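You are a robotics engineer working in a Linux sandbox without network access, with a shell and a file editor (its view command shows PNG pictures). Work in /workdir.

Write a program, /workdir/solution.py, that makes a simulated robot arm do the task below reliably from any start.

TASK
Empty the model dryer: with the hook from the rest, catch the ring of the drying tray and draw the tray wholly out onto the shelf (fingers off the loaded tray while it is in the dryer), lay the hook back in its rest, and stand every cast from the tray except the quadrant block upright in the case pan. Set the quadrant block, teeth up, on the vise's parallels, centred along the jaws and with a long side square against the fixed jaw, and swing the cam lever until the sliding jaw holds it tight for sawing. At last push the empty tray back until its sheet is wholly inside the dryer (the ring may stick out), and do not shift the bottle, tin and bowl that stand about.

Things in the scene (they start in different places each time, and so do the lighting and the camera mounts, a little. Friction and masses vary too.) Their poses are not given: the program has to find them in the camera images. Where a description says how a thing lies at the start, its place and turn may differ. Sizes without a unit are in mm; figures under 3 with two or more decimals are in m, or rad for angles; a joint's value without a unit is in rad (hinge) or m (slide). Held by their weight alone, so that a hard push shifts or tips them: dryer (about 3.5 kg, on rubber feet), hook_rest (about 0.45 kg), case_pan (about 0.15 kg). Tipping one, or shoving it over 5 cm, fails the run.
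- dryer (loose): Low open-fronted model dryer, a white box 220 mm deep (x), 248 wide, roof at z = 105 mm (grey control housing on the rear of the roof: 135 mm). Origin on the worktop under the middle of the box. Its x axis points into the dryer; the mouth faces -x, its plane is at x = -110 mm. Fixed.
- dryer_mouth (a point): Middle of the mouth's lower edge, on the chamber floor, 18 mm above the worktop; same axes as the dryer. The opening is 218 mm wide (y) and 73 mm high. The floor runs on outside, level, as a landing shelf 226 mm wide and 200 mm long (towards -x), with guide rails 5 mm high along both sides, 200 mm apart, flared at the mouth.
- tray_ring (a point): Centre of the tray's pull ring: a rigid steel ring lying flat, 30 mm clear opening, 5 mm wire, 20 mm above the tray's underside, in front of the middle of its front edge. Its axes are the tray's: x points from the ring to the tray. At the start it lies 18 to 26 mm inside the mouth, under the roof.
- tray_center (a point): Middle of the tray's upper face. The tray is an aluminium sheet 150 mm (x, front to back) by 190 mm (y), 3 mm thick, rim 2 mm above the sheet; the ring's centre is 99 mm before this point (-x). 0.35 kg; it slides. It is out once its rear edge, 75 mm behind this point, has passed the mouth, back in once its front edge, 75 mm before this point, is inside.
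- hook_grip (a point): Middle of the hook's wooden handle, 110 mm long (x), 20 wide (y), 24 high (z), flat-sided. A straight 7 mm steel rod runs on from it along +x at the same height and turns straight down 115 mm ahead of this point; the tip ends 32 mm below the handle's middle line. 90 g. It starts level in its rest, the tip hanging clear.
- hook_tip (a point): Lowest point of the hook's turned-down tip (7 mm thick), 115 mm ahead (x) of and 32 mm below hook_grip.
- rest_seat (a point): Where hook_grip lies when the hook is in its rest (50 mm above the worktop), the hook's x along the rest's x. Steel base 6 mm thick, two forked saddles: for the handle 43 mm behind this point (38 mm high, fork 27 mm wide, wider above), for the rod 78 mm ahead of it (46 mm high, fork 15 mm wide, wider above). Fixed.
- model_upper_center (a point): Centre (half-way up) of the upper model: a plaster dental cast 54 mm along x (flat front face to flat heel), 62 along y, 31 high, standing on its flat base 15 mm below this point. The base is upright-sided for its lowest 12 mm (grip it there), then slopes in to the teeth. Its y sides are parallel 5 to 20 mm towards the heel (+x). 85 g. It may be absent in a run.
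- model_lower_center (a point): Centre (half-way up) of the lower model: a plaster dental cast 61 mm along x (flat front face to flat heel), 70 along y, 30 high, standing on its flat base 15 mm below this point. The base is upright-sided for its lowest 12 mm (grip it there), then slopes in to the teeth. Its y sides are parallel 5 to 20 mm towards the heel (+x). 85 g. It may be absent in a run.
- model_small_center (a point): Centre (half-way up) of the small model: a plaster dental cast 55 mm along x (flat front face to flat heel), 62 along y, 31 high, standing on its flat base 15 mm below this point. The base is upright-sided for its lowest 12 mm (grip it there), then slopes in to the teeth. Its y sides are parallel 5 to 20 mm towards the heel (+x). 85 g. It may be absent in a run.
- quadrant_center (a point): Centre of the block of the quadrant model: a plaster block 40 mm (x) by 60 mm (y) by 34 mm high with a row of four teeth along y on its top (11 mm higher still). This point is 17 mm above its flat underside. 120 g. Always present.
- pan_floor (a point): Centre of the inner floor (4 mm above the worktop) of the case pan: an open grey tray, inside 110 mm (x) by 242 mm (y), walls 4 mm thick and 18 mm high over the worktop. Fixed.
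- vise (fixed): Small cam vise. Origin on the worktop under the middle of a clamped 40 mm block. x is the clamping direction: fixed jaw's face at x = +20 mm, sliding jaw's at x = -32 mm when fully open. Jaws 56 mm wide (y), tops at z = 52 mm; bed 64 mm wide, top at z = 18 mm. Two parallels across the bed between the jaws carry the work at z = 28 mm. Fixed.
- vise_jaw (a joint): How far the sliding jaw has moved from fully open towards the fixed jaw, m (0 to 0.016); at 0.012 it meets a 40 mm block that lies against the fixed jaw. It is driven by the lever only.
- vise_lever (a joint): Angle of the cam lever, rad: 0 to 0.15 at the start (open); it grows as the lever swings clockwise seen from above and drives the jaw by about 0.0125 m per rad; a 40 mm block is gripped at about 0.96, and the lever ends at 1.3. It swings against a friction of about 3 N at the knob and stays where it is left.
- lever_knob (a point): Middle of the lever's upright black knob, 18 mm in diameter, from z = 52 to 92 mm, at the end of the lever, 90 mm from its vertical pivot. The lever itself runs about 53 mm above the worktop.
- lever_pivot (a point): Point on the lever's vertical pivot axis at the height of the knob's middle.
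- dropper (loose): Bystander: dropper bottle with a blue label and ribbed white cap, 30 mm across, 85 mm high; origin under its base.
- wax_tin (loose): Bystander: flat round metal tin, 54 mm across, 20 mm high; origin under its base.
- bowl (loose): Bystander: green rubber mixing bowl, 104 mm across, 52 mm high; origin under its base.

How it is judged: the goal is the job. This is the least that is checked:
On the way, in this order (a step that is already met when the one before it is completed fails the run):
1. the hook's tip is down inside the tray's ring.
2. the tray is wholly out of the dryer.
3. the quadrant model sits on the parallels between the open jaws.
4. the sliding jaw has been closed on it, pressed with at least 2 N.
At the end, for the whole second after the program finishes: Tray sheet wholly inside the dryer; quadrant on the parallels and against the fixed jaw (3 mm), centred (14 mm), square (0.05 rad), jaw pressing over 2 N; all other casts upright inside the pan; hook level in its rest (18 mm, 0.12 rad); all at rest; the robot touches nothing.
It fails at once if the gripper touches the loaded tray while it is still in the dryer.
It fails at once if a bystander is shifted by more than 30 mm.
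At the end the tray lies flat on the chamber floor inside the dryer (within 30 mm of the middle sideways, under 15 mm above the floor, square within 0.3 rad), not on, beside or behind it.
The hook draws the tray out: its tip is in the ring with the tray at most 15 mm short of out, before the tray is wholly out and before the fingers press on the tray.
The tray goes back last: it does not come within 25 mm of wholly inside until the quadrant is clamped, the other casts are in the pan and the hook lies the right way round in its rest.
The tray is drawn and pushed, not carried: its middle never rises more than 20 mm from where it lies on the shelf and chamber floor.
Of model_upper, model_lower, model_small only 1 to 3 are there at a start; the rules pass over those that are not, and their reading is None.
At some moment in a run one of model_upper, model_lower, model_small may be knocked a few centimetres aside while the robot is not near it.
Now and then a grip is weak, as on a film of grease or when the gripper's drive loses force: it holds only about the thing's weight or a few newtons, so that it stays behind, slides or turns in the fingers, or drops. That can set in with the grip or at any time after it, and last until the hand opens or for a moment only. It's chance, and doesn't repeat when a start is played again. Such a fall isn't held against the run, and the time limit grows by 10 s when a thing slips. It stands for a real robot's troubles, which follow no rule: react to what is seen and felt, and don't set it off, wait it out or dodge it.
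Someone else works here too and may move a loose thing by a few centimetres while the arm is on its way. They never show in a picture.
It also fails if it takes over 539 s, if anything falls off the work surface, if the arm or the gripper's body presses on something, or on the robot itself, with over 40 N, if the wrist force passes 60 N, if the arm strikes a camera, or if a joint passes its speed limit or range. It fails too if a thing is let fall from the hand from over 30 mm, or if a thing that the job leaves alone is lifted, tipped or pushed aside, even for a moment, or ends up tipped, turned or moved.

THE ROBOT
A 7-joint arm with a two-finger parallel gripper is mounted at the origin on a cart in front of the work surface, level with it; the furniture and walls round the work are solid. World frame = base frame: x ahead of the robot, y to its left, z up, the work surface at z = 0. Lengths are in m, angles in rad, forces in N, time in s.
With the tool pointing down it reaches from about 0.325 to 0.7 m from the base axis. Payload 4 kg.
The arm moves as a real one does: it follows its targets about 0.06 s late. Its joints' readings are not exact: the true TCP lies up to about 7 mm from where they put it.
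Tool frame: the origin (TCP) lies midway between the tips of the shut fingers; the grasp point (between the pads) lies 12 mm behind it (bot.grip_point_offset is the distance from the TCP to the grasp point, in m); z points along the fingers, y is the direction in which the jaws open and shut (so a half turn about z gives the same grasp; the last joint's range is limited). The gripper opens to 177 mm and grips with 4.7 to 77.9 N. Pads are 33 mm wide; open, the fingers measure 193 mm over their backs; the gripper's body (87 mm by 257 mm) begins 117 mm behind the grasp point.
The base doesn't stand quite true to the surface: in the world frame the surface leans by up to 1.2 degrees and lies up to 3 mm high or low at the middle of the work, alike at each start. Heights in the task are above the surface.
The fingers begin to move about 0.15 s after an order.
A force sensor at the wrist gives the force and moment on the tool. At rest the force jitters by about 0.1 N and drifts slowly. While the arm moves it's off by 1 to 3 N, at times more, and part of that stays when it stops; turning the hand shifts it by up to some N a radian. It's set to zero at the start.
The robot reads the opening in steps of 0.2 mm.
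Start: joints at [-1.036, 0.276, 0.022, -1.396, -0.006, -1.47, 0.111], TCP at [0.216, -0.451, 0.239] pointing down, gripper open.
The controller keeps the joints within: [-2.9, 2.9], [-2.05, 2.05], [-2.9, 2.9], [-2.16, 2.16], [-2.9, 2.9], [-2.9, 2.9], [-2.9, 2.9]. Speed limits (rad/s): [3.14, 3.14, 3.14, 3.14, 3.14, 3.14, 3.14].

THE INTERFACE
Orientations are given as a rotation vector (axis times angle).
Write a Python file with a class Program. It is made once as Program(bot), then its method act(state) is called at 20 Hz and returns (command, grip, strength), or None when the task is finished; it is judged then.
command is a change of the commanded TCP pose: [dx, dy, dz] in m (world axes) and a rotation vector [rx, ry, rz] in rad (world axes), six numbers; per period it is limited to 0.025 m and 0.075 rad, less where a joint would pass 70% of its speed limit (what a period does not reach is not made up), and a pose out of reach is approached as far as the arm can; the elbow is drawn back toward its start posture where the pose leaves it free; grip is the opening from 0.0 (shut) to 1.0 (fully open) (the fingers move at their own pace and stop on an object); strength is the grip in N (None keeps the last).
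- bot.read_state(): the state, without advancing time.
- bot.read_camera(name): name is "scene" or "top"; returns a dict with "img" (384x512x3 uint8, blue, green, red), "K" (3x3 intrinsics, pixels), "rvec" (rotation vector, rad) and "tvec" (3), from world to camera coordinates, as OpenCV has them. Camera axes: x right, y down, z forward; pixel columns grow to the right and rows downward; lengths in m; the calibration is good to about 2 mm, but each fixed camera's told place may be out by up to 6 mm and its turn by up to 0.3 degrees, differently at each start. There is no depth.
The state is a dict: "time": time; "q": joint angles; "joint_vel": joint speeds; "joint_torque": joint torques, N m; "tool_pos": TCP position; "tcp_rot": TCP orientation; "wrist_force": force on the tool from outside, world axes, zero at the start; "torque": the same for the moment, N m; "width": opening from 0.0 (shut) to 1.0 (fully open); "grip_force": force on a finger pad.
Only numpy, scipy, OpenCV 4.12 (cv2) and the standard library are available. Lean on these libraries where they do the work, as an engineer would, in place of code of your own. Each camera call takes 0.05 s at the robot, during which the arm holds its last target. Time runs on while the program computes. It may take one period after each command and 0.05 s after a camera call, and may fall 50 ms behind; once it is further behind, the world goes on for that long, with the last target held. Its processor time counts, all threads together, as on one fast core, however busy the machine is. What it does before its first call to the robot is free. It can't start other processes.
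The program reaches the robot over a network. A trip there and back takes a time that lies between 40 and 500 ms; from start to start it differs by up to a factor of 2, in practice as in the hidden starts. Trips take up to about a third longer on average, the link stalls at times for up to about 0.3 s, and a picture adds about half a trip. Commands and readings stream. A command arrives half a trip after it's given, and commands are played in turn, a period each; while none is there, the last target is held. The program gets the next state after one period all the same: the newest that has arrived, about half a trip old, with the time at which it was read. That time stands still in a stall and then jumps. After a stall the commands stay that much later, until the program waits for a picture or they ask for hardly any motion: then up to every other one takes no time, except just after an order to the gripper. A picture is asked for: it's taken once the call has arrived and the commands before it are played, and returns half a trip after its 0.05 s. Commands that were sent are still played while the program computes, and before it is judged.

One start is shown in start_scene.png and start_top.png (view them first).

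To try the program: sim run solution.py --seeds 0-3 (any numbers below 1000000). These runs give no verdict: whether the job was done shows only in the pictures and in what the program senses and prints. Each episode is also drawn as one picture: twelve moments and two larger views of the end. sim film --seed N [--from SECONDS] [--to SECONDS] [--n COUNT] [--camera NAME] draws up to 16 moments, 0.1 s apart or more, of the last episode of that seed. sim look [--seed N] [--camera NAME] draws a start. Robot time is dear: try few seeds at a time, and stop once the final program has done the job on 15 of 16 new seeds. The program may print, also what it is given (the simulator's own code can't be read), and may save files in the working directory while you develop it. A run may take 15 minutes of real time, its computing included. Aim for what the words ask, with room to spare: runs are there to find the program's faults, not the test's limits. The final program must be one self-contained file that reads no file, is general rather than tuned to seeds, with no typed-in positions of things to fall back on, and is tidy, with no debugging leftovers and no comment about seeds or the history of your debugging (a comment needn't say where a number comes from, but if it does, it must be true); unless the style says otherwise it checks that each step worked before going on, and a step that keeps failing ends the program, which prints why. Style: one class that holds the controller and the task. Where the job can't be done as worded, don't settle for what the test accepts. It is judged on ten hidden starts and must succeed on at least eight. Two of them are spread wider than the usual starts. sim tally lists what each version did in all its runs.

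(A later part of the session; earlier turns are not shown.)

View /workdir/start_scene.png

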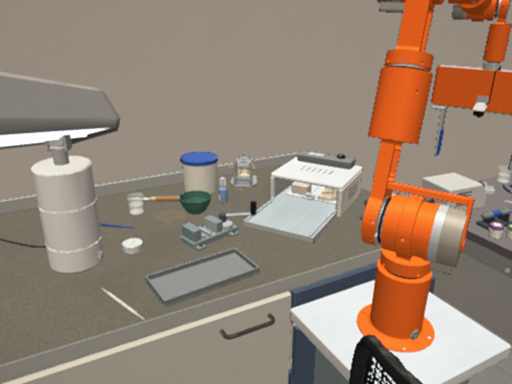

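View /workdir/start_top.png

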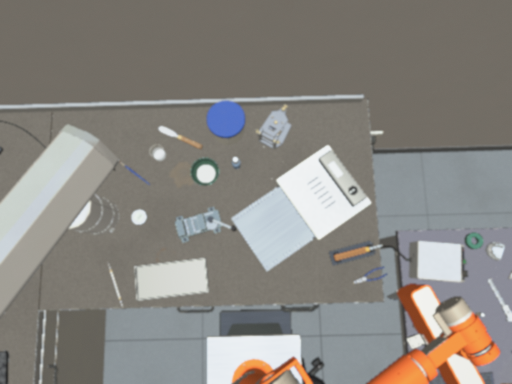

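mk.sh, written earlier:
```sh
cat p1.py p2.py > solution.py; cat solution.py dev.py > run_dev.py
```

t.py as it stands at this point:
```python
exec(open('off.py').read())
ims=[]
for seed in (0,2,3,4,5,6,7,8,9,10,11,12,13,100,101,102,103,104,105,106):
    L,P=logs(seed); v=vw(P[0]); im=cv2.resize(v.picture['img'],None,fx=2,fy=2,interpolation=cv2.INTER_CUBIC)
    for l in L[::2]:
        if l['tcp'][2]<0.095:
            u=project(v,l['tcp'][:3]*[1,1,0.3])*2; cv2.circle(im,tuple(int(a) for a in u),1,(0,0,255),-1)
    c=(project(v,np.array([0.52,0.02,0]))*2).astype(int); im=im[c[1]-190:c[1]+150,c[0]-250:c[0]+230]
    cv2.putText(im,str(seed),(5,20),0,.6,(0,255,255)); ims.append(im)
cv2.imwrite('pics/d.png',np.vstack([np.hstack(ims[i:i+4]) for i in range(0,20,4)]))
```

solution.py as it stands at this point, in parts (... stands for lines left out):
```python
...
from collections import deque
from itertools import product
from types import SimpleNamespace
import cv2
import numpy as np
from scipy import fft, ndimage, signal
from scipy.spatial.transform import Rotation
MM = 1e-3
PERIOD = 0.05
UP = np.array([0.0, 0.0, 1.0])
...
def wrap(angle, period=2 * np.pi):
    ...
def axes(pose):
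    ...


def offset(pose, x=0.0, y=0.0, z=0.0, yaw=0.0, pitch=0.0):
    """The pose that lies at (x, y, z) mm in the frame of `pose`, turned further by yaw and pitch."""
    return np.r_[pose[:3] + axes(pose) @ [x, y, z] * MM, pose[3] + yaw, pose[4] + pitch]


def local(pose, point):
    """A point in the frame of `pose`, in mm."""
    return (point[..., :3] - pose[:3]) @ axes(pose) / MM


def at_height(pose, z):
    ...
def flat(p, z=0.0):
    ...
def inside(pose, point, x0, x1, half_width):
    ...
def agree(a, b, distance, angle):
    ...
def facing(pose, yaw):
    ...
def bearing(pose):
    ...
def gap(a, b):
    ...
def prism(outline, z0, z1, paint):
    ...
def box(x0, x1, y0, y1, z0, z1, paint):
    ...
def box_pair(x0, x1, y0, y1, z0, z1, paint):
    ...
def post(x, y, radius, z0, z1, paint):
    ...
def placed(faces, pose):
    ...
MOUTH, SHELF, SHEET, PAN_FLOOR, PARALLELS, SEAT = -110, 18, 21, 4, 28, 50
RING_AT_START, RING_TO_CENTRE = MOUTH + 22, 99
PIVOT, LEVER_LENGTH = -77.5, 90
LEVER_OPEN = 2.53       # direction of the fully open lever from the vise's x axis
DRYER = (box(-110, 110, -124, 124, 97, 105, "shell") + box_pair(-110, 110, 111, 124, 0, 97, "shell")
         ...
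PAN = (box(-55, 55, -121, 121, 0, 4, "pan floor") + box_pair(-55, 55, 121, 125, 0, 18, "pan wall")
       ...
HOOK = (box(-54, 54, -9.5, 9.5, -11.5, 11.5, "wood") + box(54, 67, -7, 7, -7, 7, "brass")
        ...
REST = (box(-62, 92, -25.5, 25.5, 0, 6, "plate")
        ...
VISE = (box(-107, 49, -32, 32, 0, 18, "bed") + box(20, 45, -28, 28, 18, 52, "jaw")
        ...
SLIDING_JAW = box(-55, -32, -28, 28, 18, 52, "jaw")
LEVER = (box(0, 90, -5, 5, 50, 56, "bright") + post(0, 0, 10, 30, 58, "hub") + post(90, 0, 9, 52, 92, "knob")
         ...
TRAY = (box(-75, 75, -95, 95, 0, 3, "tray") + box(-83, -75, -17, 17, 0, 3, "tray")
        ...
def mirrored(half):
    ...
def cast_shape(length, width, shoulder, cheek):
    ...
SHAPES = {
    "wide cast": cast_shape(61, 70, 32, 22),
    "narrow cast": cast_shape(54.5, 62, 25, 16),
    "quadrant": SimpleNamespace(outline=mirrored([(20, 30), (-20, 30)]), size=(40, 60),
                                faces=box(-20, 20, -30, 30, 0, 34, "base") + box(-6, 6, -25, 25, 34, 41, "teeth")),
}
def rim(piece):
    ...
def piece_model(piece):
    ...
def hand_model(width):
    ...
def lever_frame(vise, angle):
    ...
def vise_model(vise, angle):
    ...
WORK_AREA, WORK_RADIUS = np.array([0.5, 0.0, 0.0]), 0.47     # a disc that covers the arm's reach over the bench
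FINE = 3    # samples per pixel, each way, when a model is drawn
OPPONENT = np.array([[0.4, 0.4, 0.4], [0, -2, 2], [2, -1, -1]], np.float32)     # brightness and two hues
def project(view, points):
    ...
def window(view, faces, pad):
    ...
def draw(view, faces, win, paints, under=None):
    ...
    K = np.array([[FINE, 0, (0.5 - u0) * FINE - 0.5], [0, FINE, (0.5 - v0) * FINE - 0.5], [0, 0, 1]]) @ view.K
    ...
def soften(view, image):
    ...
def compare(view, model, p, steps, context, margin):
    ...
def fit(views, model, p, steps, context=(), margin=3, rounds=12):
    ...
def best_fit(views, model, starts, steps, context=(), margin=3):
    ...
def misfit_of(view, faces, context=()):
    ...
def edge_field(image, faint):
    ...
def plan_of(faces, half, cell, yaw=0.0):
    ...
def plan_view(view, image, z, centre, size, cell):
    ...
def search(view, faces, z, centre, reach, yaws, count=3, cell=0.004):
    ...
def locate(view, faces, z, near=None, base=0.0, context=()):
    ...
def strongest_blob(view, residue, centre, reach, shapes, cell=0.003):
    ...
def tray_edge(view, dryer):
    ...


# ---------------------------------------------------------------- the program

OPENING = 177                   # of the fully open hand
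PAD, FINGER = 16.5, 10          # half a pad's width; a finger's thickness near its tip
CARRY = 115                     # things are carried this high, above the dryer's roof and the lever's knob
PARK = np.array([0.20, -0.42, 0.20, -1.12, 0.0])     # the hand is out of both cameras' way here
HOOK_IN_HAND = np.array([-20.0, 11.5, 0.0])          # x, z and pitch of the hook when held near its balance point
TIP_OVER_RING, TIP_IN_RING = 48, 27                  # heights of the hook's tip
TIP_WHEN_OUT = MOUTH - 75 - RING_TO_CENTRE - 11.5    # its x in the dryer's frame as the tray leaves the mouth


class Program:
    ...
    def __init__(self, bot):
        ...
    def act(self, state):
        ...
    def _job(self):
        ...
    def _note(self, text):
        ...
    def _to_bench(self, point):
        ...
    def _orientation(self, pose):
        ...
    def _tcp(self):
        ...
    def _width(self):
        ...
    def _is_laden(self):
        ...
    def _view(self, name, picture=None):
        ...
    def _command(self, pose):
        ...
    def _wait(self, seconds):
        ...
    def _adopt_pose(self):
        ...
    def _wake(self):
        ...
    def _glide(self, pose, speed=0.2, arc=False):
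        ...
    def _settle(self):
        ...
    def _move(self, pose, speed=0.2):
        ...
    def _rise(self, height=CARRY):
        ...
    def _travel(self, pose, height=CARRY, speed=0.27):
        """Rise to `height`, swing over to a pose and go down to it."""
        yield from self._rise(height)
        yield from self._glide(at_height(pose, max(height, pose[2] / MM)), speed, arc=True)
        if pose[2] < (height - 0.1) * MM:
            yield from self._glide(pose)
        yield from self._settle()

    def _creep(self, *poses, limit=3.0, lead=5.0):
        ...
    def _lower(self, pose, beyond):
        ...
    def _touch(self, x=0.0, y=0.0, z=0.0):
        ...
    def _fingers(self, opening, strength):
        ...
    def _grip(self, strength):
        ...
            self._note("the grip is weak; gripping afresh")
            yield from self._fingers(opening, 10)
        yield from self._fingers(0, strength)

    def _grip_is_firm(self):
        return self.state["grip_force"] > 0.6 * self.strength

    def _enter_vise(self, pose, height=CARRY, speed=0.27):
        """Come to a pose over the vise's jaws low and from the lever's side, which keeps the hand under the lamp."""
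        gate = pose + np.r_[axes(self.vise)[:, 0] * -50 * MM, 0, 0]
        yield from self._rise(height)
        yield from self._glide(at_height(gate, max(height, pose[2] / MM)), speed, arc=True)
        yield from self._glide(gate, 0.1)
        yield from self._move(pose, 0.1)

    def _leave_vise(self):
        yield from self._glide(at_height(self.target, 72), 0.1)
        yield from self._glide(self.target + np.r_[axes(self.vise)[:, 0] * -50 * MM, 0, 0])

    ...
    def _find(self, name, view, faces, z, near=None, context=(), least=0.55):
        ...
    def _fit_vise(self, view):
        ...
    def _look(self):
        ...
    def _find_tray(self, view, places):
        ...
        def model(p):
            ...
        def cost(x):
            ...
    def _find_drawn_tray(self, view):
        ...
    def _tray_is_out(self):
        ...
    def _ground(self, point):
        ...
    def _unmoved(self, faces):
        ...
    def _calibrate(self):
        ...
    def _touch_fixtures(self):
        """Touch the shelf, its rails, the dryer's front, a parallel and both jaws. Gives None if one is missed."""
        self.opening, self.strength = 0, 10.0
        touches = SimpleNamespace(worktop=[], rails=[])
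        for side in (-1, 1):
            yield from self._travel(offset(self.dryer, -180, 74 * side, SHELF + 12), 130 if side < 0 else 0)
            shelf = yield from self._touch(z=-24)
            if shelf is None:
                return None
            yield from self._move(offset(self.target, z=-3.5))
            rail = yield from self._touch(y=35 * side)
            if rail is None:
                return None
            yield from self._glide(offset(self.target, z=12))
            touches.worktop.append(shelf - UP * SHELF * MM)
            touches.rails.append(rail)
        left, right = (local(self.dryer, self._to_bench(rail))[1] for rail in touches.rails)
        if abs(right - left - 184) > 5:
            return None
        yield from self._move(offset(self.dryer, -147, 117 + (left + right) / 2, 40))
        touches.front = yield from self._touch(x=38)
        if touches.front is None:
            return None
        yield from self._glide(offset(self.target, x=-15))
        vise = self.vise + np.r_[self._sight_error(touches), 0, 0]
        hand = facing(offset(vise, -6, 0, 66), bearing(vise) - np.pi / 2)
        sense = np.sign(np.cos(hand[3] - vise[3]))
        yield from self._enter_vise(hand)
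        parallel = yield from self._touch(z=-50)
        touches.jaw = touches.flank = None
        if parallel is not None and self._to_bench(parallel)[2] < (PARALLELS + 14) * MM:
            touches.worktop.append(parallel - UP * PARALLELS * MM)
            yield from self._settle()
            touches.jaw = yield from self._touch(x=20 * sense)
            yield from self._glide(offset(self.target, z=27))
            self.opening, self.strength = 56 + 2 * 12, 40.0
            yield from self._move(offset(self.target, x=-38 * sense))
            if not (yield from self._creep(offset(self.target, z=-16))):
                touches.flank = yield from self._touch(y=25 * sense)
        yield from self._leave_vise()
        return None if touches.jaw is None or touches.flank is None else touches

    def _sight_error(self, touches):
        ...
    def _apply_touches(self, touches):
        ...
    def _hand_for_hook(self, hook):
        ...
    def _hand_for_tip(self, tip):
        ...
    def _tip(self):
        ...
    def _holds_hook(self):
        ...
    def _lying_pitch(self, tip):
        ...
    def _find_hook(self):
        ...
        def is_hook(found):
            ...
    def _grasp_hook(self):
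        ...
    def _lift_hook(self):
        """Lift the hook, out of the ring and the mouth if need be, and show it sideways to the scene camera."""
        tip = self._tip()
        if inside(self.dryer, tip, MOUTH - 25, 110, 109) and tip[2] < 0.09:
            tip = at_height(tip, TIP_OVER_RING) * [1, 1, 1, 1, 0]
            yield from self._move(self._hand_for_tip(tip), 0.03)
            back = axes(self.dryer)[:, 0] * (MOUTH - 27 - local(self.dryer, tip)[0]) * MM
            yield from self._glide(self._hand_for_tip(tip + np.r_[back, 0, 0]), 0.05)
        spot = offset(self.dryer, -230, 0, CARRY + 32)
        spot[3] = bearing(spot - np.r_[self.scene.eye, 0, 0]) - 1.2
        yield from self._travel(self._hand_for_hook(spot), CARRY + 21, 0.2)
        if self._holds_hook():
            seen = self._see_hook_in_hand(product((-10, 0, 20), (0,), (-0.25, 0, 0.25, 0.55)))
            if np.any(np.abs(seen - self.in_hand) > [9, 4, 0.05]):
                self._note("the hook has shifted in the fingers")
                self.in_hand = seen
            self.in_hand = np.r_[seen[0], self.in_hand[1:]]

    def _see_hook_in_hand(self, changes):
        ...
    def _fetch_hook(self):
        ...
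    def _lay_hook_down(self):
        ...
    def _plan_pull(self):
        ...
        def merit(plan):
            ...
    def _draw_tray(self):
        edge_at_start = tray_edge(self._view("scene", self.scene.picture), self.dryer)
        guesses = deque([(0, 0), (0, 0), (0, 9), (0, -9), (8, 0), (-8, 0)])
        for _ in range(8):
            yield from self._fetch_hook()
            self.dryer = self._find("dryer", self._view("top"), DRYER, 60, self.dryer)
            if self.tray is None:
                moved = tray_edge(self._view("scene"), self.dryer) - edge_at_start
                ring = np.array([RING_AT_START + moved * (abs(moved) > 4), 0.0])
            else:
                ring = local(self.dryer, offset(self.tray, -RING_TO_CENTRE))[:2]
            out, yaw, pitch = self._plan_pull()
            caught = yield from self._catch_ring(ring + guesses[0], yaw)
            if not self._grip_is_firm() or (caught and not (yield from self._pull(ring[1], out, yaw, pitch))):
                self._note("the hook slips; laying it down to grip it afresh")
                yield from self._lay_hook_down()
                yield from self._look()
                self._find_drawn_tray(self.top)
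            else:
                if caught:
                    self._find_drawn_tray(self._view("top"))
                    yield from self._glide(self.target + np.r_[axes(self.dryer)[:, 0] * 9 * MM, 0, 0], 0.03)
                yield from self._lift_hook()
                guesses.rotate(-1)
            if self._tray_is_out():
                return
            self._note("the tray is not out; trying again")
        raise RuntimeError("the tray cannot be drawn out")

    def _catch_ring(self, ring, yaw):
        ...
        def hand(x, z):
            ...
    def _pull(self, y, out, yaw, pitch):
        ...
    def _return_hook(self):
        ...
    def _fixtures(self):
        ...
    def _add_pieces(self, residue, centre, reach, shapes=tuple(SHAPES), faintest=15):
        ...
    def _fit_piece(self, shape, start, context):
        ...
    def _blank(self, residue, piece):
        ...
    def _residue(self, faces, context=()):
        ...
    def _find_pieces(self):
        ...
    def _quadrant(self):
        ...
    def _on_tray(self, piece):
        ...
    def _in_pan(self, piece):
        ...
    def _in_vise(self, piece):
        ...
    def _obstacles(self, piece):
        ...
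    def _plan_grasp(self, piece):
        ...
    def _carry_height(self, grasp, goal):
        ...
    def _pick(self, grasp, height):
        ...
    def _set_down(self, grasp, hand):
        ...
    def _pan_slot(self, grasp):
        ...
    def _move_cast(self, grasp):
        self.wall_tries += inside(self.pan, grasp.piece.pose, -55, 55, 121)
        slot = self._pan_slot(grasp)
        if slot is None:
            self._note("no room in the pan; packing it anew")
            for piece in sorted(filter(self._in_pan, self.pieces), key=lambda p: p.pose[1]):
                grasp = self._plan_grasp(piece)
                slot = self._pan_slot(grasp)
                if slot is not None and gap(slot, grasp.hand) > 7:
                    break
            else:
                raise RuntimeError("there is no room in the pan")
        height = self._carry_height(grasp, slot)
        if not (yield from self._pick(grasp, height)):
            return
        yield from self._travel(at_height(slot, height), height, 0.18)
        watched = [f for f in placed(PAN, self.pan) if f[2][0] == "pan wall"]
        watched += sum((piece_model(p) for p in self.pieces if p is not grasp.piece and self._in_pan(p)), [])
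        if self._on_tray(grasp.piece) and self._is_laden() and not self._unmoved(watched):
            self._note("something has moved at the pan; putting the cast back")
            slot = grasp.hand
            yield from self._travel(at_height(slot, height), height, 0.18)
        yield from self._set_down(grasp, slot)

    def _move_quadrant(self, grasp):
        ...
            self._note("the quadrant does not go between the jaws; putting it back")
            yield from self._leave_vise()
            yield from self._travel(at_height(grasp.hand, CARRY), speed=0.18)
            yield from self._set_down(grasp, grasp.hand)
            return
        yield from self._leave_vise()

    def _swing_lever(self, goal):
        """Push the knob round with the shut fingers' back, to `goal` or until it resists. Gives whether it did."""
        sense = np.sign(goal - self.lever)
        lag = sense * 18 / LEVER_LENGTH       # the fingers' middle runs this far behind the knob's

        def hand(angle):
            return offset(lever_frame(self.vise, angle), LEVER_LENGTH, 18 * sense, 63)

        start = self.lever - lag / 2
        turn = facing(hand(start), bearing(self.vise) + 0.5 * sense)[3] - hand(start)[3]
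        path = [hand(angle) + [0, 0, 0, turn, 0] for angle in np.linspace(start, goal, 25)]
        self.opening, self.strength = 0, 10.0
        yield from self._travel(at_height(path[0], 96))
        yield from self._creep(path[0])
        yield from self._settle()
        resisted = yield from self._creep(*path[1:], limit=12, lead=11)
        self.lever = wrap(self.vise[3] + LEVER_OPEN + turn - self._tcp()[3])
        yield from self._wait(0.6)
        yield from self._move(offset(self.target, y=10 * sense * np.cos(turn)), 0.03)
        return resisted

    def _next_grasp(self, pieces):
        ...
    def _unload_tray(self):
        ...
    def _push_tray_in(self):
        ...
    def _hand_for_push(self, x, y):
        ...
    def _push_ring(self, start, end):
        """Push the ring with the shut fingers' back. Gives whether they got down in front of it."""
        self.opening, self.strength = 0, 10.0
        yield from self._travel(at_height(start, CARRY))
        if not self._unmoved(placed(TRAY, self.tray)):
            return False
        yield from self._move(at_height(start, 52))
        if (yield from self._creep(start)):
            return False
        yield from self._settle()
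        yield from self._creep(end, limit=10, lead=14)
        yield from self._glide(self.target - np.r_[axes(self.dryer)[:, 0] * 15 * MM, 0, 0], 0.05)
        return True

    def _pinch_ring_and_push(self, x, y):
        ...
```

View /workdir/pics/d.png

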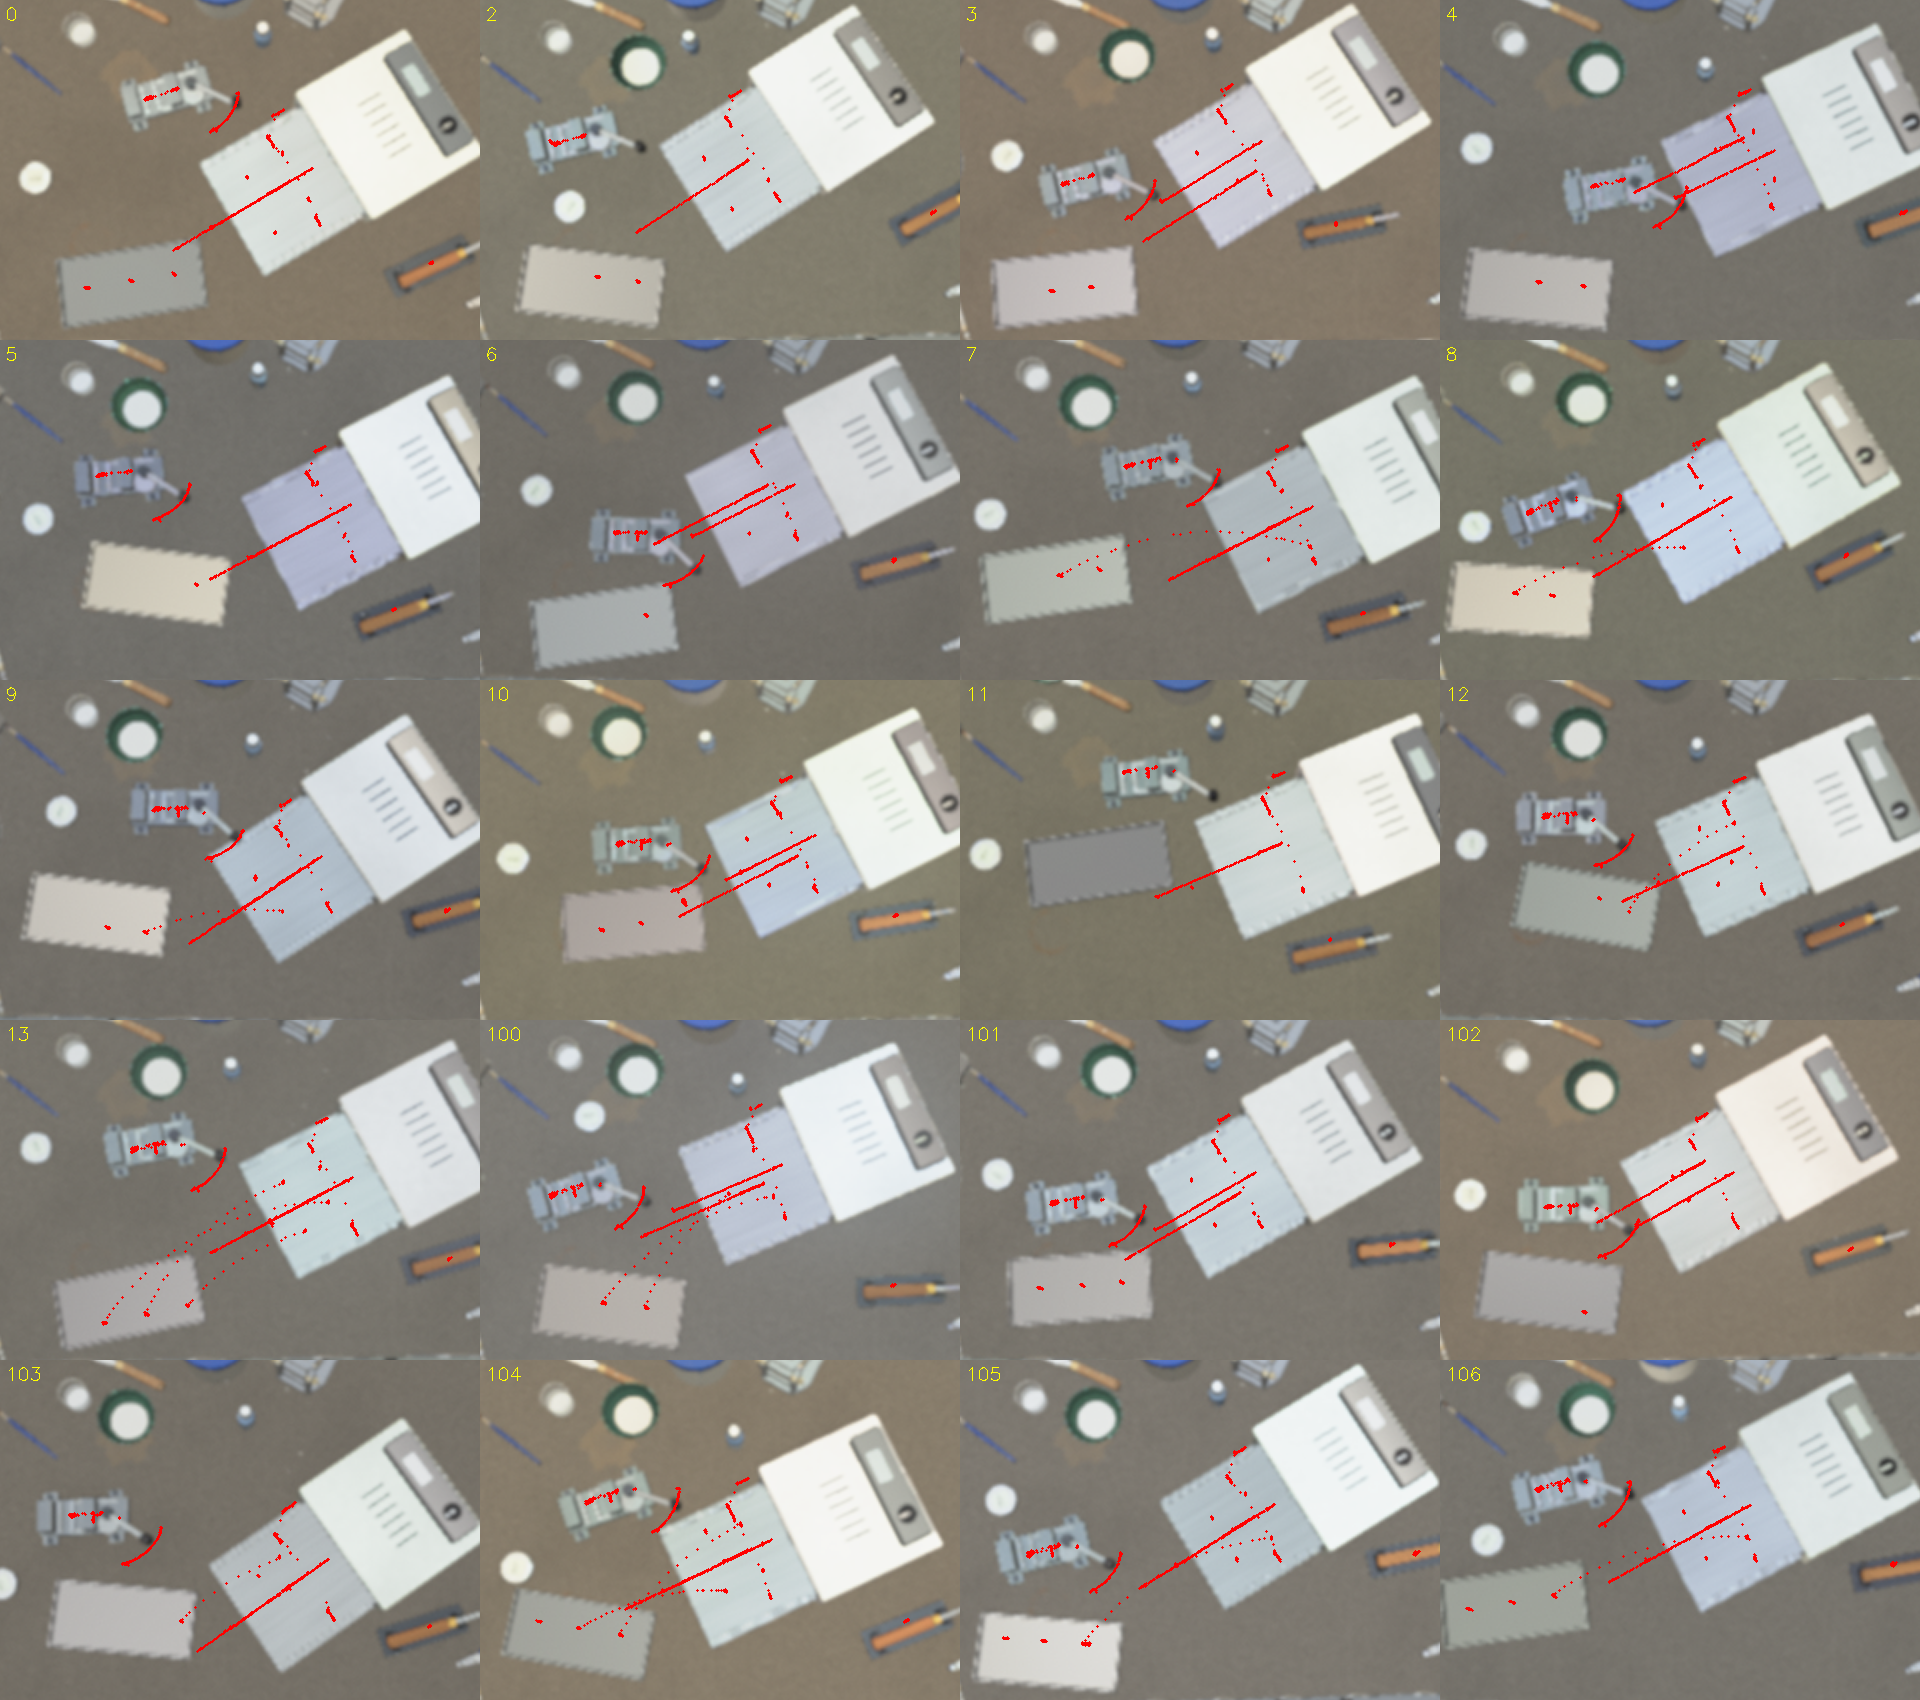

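```bash
cd /workdir && md5sum solution.py && sim run solution.py --seeds 200-203 | tee final1.txt
```

```text
228357f16ec1e96b1cd96663cebced55  solution.py
seed 200: ran (354.97 s, 23.18 s of it while the program computed)
  peaks (forces smoothed over 0.04 s; joint_speed as a share of its limit): {'wrist_N': 23.69, 'joint_speed': 0.37}
  printed:
    150 s: the grip is weak; gripping afresh
    153 s: the grip is weak; gripping afresh
    191 s: the grip is weak; gripping afresh
    Done after 350 s.
seed 201: ran (279.44 s, 13.88 s of it while the program computed)
  peaks (forces smoothed over 0.04 s; joint_speed as a share of its limit): {'wrist_N': 24.55, 'joint_speed': 0.4}; upsets: ['model_lower knocked at 45.1 s']
  printed:
    189 s: the grip is weak; gripping afresh
    Done after 275 s.
seed 202: ran (270.73 s, 14.78 s of it while the program computed)
  peaks (forces smoothed over 0.04 s; joint_speed as a share of its limit): {'wrist_N': 25.23, 'joint_speed': 0.39}; upsets: ['model_small knocked at 32.2 s']
  printed:
    77 s: the hook has shifted in the fingers
    Done after 266 s.
seed 203: ran (254.16 s, 16.37 s of it while the program computed)
  peaks (forces smoothed over 0.04 s; joint_speed as a share of its limit): {'wrist_N': 22.49, 'joint_speed': 0.4}; upsets: ['model_small knocked at 15.7 s', 'case_pan was moved 23 mm at 34.6 s']
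  printed:
    Stopped after 252 s: the hand is blocked.
seed 200 drawn, picture: /workdir/pics/film_51_200.png
seed 201 drawn, picture: /workdir/pics/film_51_201.png
seed 202 drawn, picture: /workdir/pics/film_51_202.png
seed 203 drawn, picture: /workdir/pics/film_51_203.png
4 run
```

View /workdir/pics/film_51_203.png

```bash
cd /workdir && sim film --seed 203 --from 238 --to 253 --n 9 --camera scene;  sim film --seed 203 --from 238 --to 253 --n 4 --camera top
```

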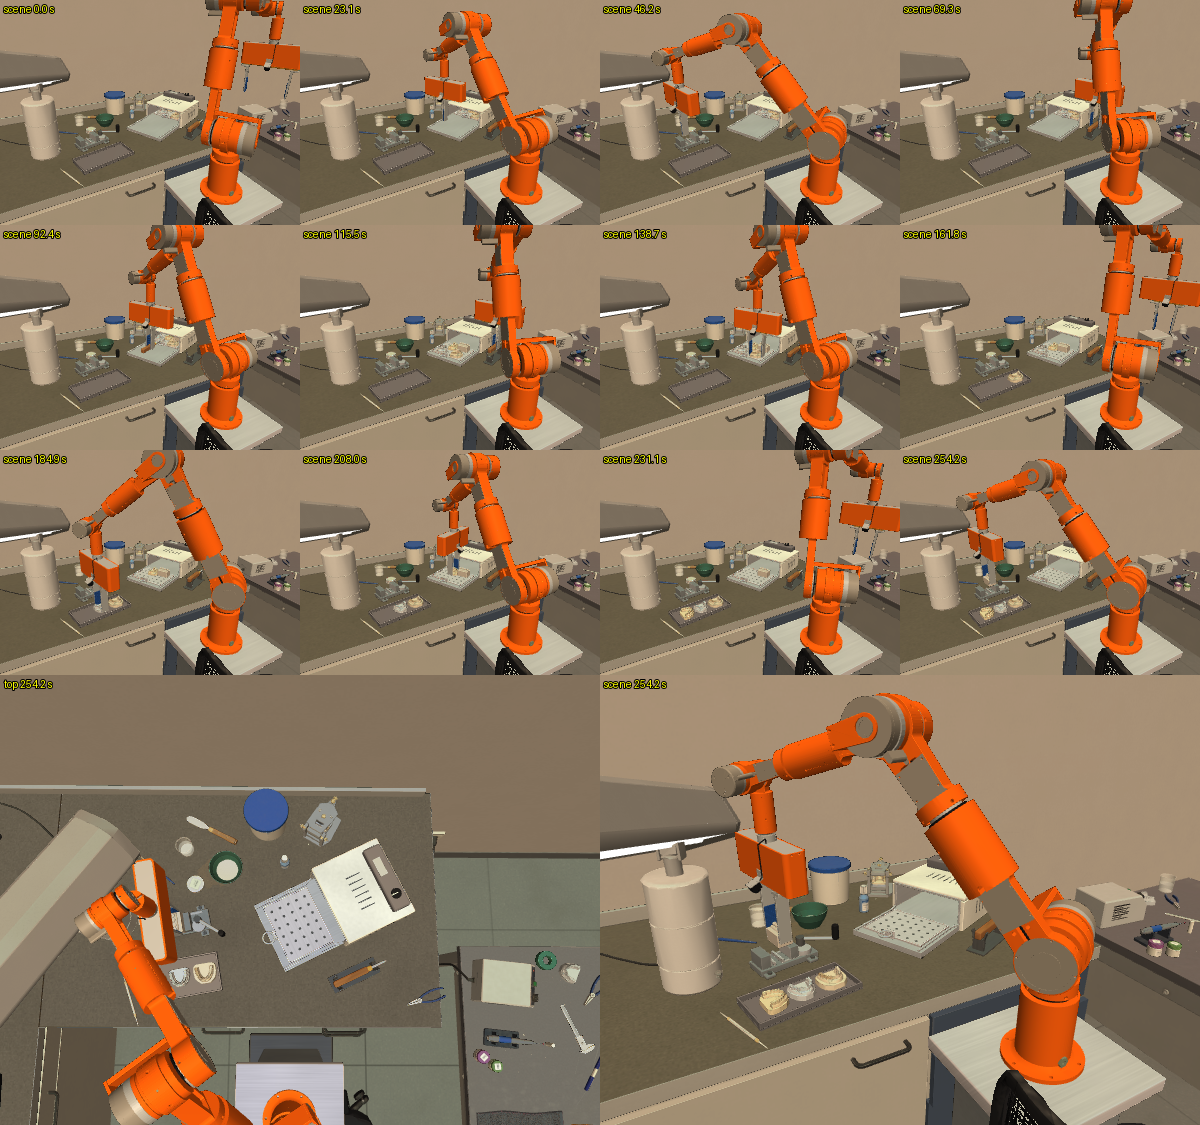

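```text
picture: /workdir/pics/part_3_203.png
picture: /workdir/pics/part_4_203.png
```

View /workdir/pics/part_3_203.png

View /workdir/pics/part_4_203.png

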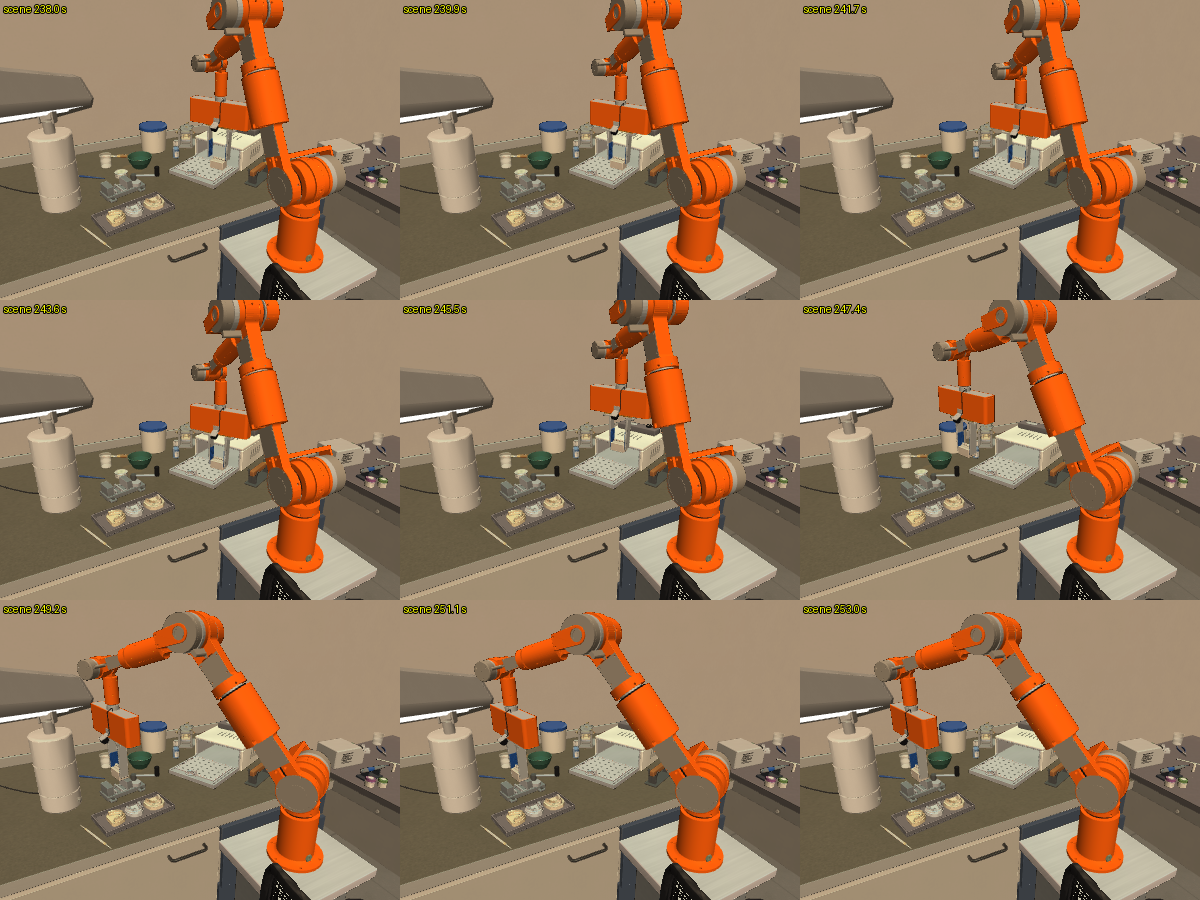

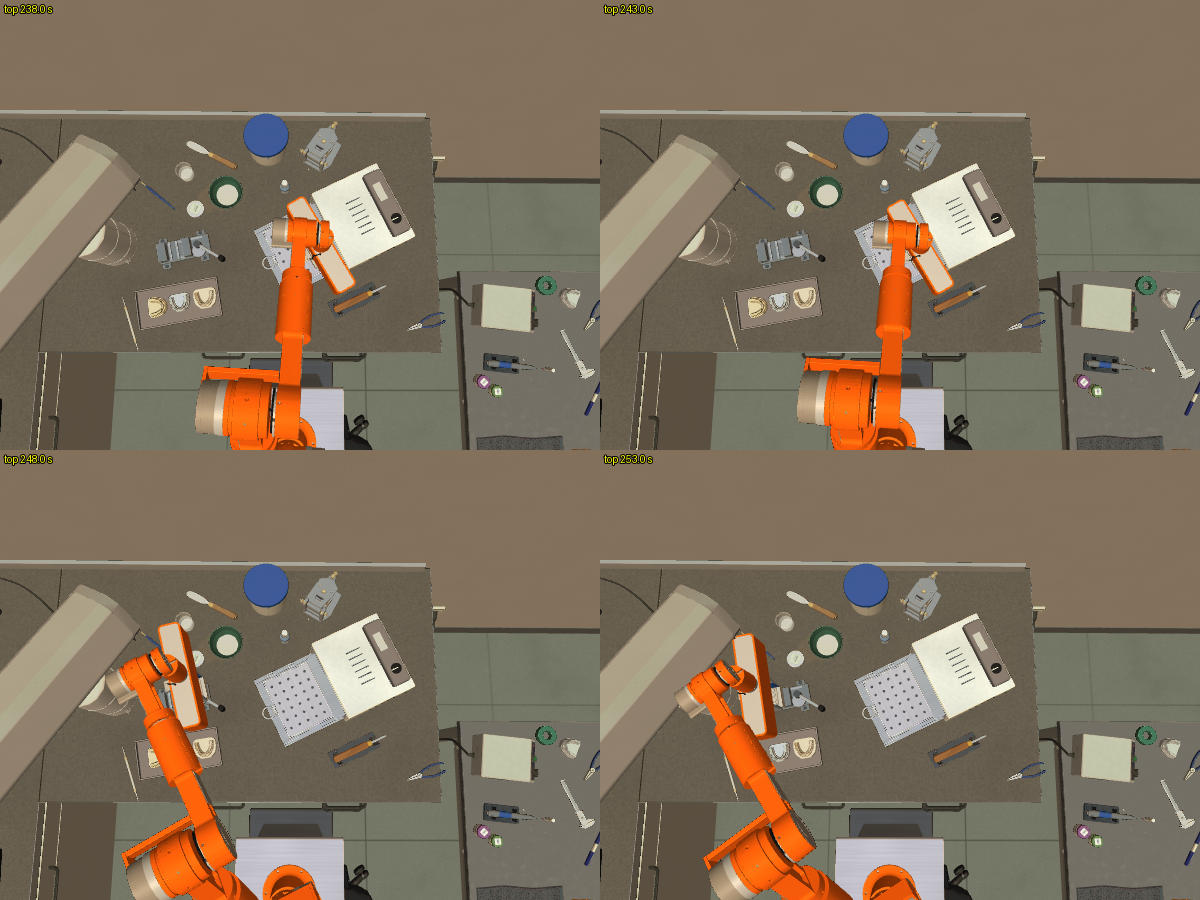

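```bash
cd /workdir && cat > t.py <<'E'
exec(open('off.py').read())
L,P=logs(104); i=looks(P)[1]; t,s=vw(P[i]),vw(P[i+1])
print(t.eye,s.eye)
a=cv2.resize(t.picture['img'][90:290,0:200],None,fx=4,fy=4,interpolation=cv2.INTER_CUBIC)
b=cv2.resize(s.picture['img'][60:260,0:200],None,fx=4,fy=4,interpolation=cv2.INTER_CUBIC)
im=np.hstack([a,b]); im=(255*(im/255)**0.8).astype(np.uint8)
cv2.imwrite('pics/d.png',im)
for seed in (0,2,3,4,5,6,7,8,9,10,11,12,13,100,101,102,103,104,105,106):
    L,P=logs(seed); print(seed,P[-1]['mem']['vise'][[0,1,3]], P[-1]['mem']['pan'][[0,1,3]])
E
python3 t.py
```

View /workdir/pics/d.png

```text
[ 0.391 -0.035  1.444] [-0.527  0.629  0.622]
0 [0.683 0.207 1.866] [ 0.361  0.232 -2.989]
2 [0.613 0.336 1.791] [0.373 0.267 3.001]
3 [0.535 0.284 1.827] [0.345 0.312 0.091]
4 [0.531 0.191 1.728] [0.369 0.288 3.023]
5 [0.625 0.291 1.641] [0.434 0.192 2.997]
6 [0.509 0.226 1.581] [ 0.351  0.243 -2.977]
7 [0.635 0.167 1.762] [ 0.443  0.293 -3.003]
8 [0.558 0.309 1.922] [ 0.418  0.342 -0.078]
9 [0.628 0.193 1.584] [ 0.416  0.285 -0.103]
10 [0.573 0.22  1.616] [ 0.429  0.192 -3.002]
11 [0.693 0.176 1.692] [ 0.54   0.225 -2.977]
12 [0.61  0.288 1.617] [ 0.464  0.198 -3.105]
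13 [0.63  0.229 1.745] [0.339 0.209 0.191]
100 [0.541 0.337 1.9  ] [ 0.356  0.24  -0.103]
101 [0.526 0.303 1.752] [0.381 0.251 0.093]
102 [0.532 0.277 1.579] [0.354 0.284 3.004]
103 [0.58  0.344 1.625] [ 0.401  0.219 -0.081]
104 [0.607 0.275 1.914] [ 0.386  0.288 -0.174]
105 [0.521 0.344 1.788] [ 0.369  0.325 -0.107]
106 [0.621 0.294 1.861] [ 0.422  0.332 -2.973]
```

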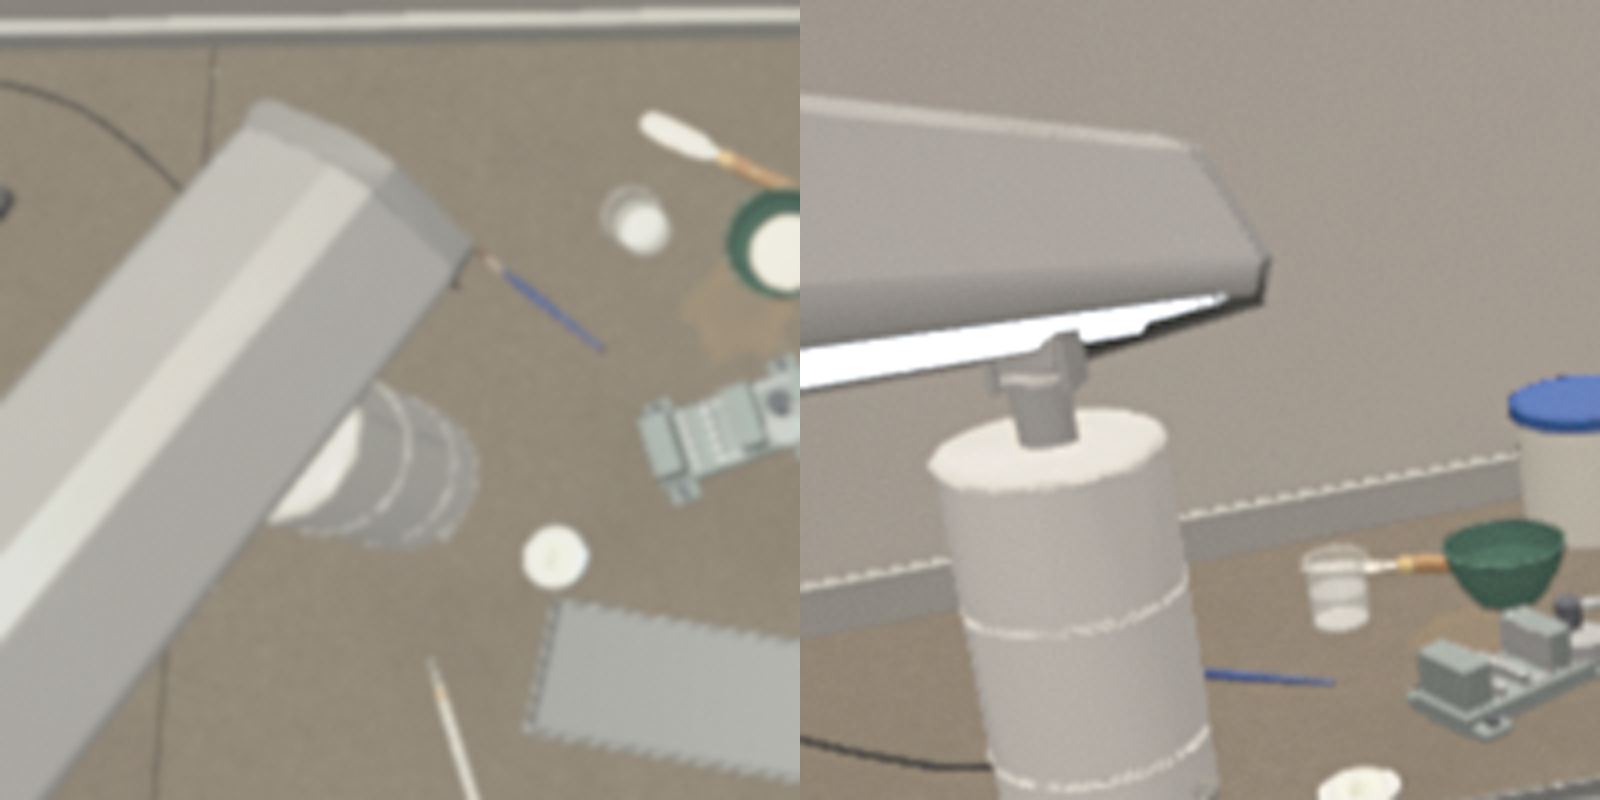

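```bash
cd /workdir && cat > t.py <<'E'
exec(open('off.py').read())
L,P=logs(104); i=looks(P)[1]; t,s=vw(P[i]),vw(P[i+1])
def ray(v,u,w): d=v.R.T@np.linalg.solve(v.K,[u,w,1]); return d/np.linalg.norm(d)
def tri(a,b):
    da=ray(t,(a[0]+.5)/4-.5,(a[1]+.5)/4-.5+90); db=ray(s,(b[0]-800+.5)/4-.5,(b[1]+.5)/4-.5+60)
    k=np.linalg.lstsq(np.c_[da,-db],s.eye-t.eye,rcond=None)[0]; return t.eye+k[0]*da,s.eye+k[1]*db
print(tri((471,246),(1270,260)),tri((468,250),(1263,302)),tri((392,165),(1197,146)))
# lower edge: plane through scene ray pair, intersect with top rays on outline
n=np.cross(ray(s,(1263-800)/4,302/4+60),ray(s,0,345/4+60))
for a in ((468,250),(372,383),(268,520),(35,800)):
    d=ray(t,a[0]/4,a[1]/4+90); print(t.eye+d*((s.eye-t.eye)@n)/(d@n))
for seed in (2,100,103,105):
    L,P=logs(seed)
    v=P[-1]['mem']['vise']
    for l in L[::8]:
        if '_enter_vise' in l['where'] and 'quadrant' in l['where'] and seed==103: print(round(l['time'],1),local(v,l['tcp']).round(0),l['wrist_force'].round(1) if hasattr(l['wrist_force'],'round') else l['wrist_force'],offset(l['tcp'],44*np.sign(np.cos(l['tcp'][3]-v[3])),-128*np.sign(np.cos(l['tcp'][3]-v[3])),237)[:3])
E
python3 t.py; sim look --seed 203 --camera top
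```

```text
(array([0.698, 0.376, 0.33 ]), array([0.698, 0.378, 0.33 ])) (array([0.702, 0.389, 0.302]), array([0.701, 0.385, 0.301])) (array([0.733, 0.405, 0.404]), array([0.734, 0.409, 0.406]))
[0.702 0.388 0.3  ]
[0.598 0.44  0.328]
[0.499 0.493 0.355]
[0.319 0.603 0.406]
211.9 [-334.  125.  114.] [ 0.3  0.9 -2.2] [0.516 0.132 0.351]
212.3 [-334.  125.  114.] [ 0.4  1.  -2.2] [0.515 0.133 0.351]
212.7 [-325.  116.  116.] [ 1.3  0.5 -2.5] [0.53  0.139 0.353]
213.1 [-276.   79.  116.] [ 0.3 -1.1 -2.5] [0.586 0.18  0.353]
213.5 [-194.   36.  116.] [ 0.1 -1.4 -3. ] [0.653 0.241 0.353]
213.9 [-110.    9.  116.] [-2. -0. -4.] [0.693 0.301 0.353]
214.2 [-61.   0. 116.] [-0.1 -0.2 -1.8] [0.707 0.335 0.353]
214.7 [-54.  -0.  85.] [-0.2 -0.1 -2.4] [0.708 0.341 0.322]
215.1 [-28.  -1.  77.] [ 0.5 -0.4 -2.2] [0.707 0.367 0.314]
215.5 [-4.  1. 78.] [ 0.2  0.3 -1.6] [0.705 0.392 0.315]
picture: /workdir/pics/look_2.png
```

```bash
cd /workdir && python3 - <<'E'
def rep(a,b,f='p2.py'):
    s=open(f).read()
    assert s.count(a)==1,a
    open(f,'w').write(s.replace(a,b))
rep('''        gate = pose + np.r_[axes(self.vise)[:, 0] * -50 * MM, 0, 0]
        yield from self._rise(height)
        yield from self._glide(at_height(gate, max(height, pose[2] / MM)), speed, arc=True)
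        yield from self._glide(gate, 0.1)
''','''        yield from self._rise(height)
        yield from self._glide(at_height(slid(pose, self.vise, -80), max(height, pose[2] / MM)), speed, arc=True)
        yield from self._glide(slid(pose, self.vise, -50), 0.1)
''')
rep('''self._glide(self.target + np.r_[axes(self.vise)[:, 0] * -50 * MM, 0, 0])''','''self._glide(slid(self.target, self.vise, -50))''')
rep('''self._glide(self.target + np.r_[axes(self.dryer)[:, 0] * 9 * MM, 0, 0], 0.03)''','''self._glide(slid(self.target, self.dryer, 9), 0.03)''')
rep('''self._glide(self.target - np.r_[axes(self.dryer)[:, 0] * 15 * MM, 0, 0], 0.05)''','''self._glide(slid(self.target, self.dryer, -15), 0.05)''')
rep('''            back = axes(self.dryer)[:, 0] * (MOUTH - 27 - local(self.dryer, tip)[0]) * MM
            yield from self._glide(self._hand_for_tip(tip + np.r_[back, 0, 0]), 0.05)
''','''            tip = slid(tip, self.dryer, MOUTH - 27 - local(self.dryer, tip)[0])
            yield from self._glide(self._hand_for_tip(tip), 0.05)
''')
rep('''def local(pose, point):''','''def slid(pose, frame, x=0.0, z=0.0):
    """The pose moved by x and z mm along the axes of `frame`."""
    return pose + np.r_[axes(frame) @ [x, 0.0, z] * MM, 0.0, 0.0]


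def local(pose, point):''','p1.py')
s=open('p2.py').read()
a=s.index('        height = self._carry_height(grasp, slot)\n'); b=s.index('    def _swing_lever(')
s=s[:a]+'''        # The pan's left half may lie under the lamp, so the hand goes there and back low, by the pan's middle.
        gate = np.r_[self.pan[:2], slot[2:]] if slot[1] > self.pan[1] else slot
        height = self._carry_height(grasp, gate)
        if not (yield from self._pick(grasp, height)):
            return
        yield from self._travel(at_height(gate, height), height, 0.18)
        watched = [f for f in placed(PAN, self.pan) if f[2][0] == "pan wall"]
        watched += sum((piece_model(p) for p in self.pieces if p is not grasp.piece and self._in_pan(p)), [])
        if self._on_tray(grasp.piece) and self._is_laden() and not self._unmoved(watched):
            self._note("something has moved at the pan; putting the cast back")
            yield from self._put_back(grasp, height)
        elif gate is slot or not self._is_laden():
            yield from self._set_down(grasp, slot)
        else:
            yield from self._glide(at_height(gate, OVER_CASTS), 0.12)
            yield from self._move(at_height(slot, OVER_CASTS), 0.12)
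            yield from self._set_down(grasp, slot)
            for pose in (slot, gate):
                yield from self._glide(at_height(pose, OVER_CASTS), 0.12)

    def _put_back(self, grasp, height):
        yield from self._travel(at_height(grasp.hand, height), height, 0.18)
        yield from self._set_down(grasp, grasp.hand)

    def _move_quadrant(self, grasp):
        """Lower the block between the jaws, slide it to the fixed jaw and stand it on the parallels.

        The hand leans to the lever's side, away from the lamp, as far as the dryer's roof allows at the grasp."""
        vise = self.vise
        place = offset(vise, -5.5 + 6 * self.lever, 0, PARALLELS + 12)
        place = facing(place, np.clip(grasp.hand[3], bearing(place) - 0.9, bearing(place) + 0.9))
        lean = np.clip((MOUTH - 6 - local(self.dryer, rim(grasp.piece))[:, 0].max()) / 75, 0, 0.25)
        place[4] = grasp.hand[4] = -lean * np.sign(np.cos(place[3] - vise[3]))
        height = self._carry_height(grasp, slid(place, vise, -80))
        if not (yield from self._pick(grasp, height)):
            return
        yield from self._enter_vise(slid(place, vise, z=38), height, 0.18)
        for nudge in (0, -3, 3, -6, 6):
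            if self._is_laden():
                yield from self._move(slid(place, vise, nudge, 33))
                blocked = yield from self._creep(slid(place, vise, nudge, 2.5), limit=2.5, lead=4.5)
            if not self._is_laden():
                self._note("the quadrant has slipped from the fingers")
                break
            if not blocked or self.target[2] < place[2] + 17 * MM:
                yield from self._move(slid(self.target, vise, z=2.5 * blocked))
                if (yield from self._creep(slid(self.target, vise, 13), limit=2, lead=4)):
                    yield from self._glide(slid(self.target, vise, -0.5))
                    yield from self._wait(0.8)
                if self._is_laden():
                    yield from self._creep(slid(self.target, vise, z=-8), limit=2.5, lead=2.2)
                if self._is_laden():
                    yield from self._fingers(grasp.span + 12, 10)
                break
        else:
            self._note("the quadrant does not go between the jaws; putting it back")
            yield from self._leave_vise()
            yield from self._put_back(grasp, CARRY)
            return
        yield from self._leave_vise()

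'''+s[b:]
s=s.replace('''PARK = np.array(''','''OVER_CASTS = 58                 # at this height the hand takes a cast over those that stand in the pan
PARK = np.array(''')
open('p2.py','w').write(s)
E
sh mk.sh; awk 'length>120{print FILENAME": "FNR": "$0}' solution.py; cat > t.py <<'E'
exec(open('off.py').read())
for seed in (0,103,104,7):
    L,P=logs(seed)
    l=max(L,key=lambda l:np.hypot(*l['tcp'][:2])); print(seed,l['tcp'],np.array(l['q']))
    Q=np.array([l['q'] for l in L]); print(Q.min(0),Q.max(0))
E
python3 t.py
```

```text
0 [ 0.702  0.153  0.101 -1.285 -0.   ] [ 0.233  0.838  0.137 -0.839 -0.102 -1.463  1.62 ]
[-1.036  0.13  -0.364 -2.045 -0.294 -1.498 -1.015] [ 0.859  0.868  0.48  -0.818  0.13  -0.776  2.259]
103 [ 0.583  0.347  0.038 -1.517 -0.003] [ 0.558  0.779  0.113 -1.124 -0.086 -1.245  2.184]
[-1.036  0.046 -0.386 -2.109 -0.177 -1.472 -0.785] [ 0.609  0.782  0.421 -1.103  0.137 -0.748  2.191]
104 [ 0.609  0.277  0.063 -1.233  0.004] [ 0.448  0.733  0.109 -1.138 -0.073 -1.271  1.784]
[-1.036  0.186 -0.527 -1.976 -0.243 -1.472 -1.031] [ 0.819  0.758  0.475 -1.07   0.2   -0.802  2.353]
7 [ 0.669 -0.118  0.038 -1.12   0.001] [-0.154  0.78   0.113 -1.124 -0.083 -1.242  1.073]
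[-1.036  0.221 -0.342 -1.892 -0.221 -1.472 -0.995] [ 0.662  0.784  0.445 -1.061  0.121 -0.882  2.099]
```

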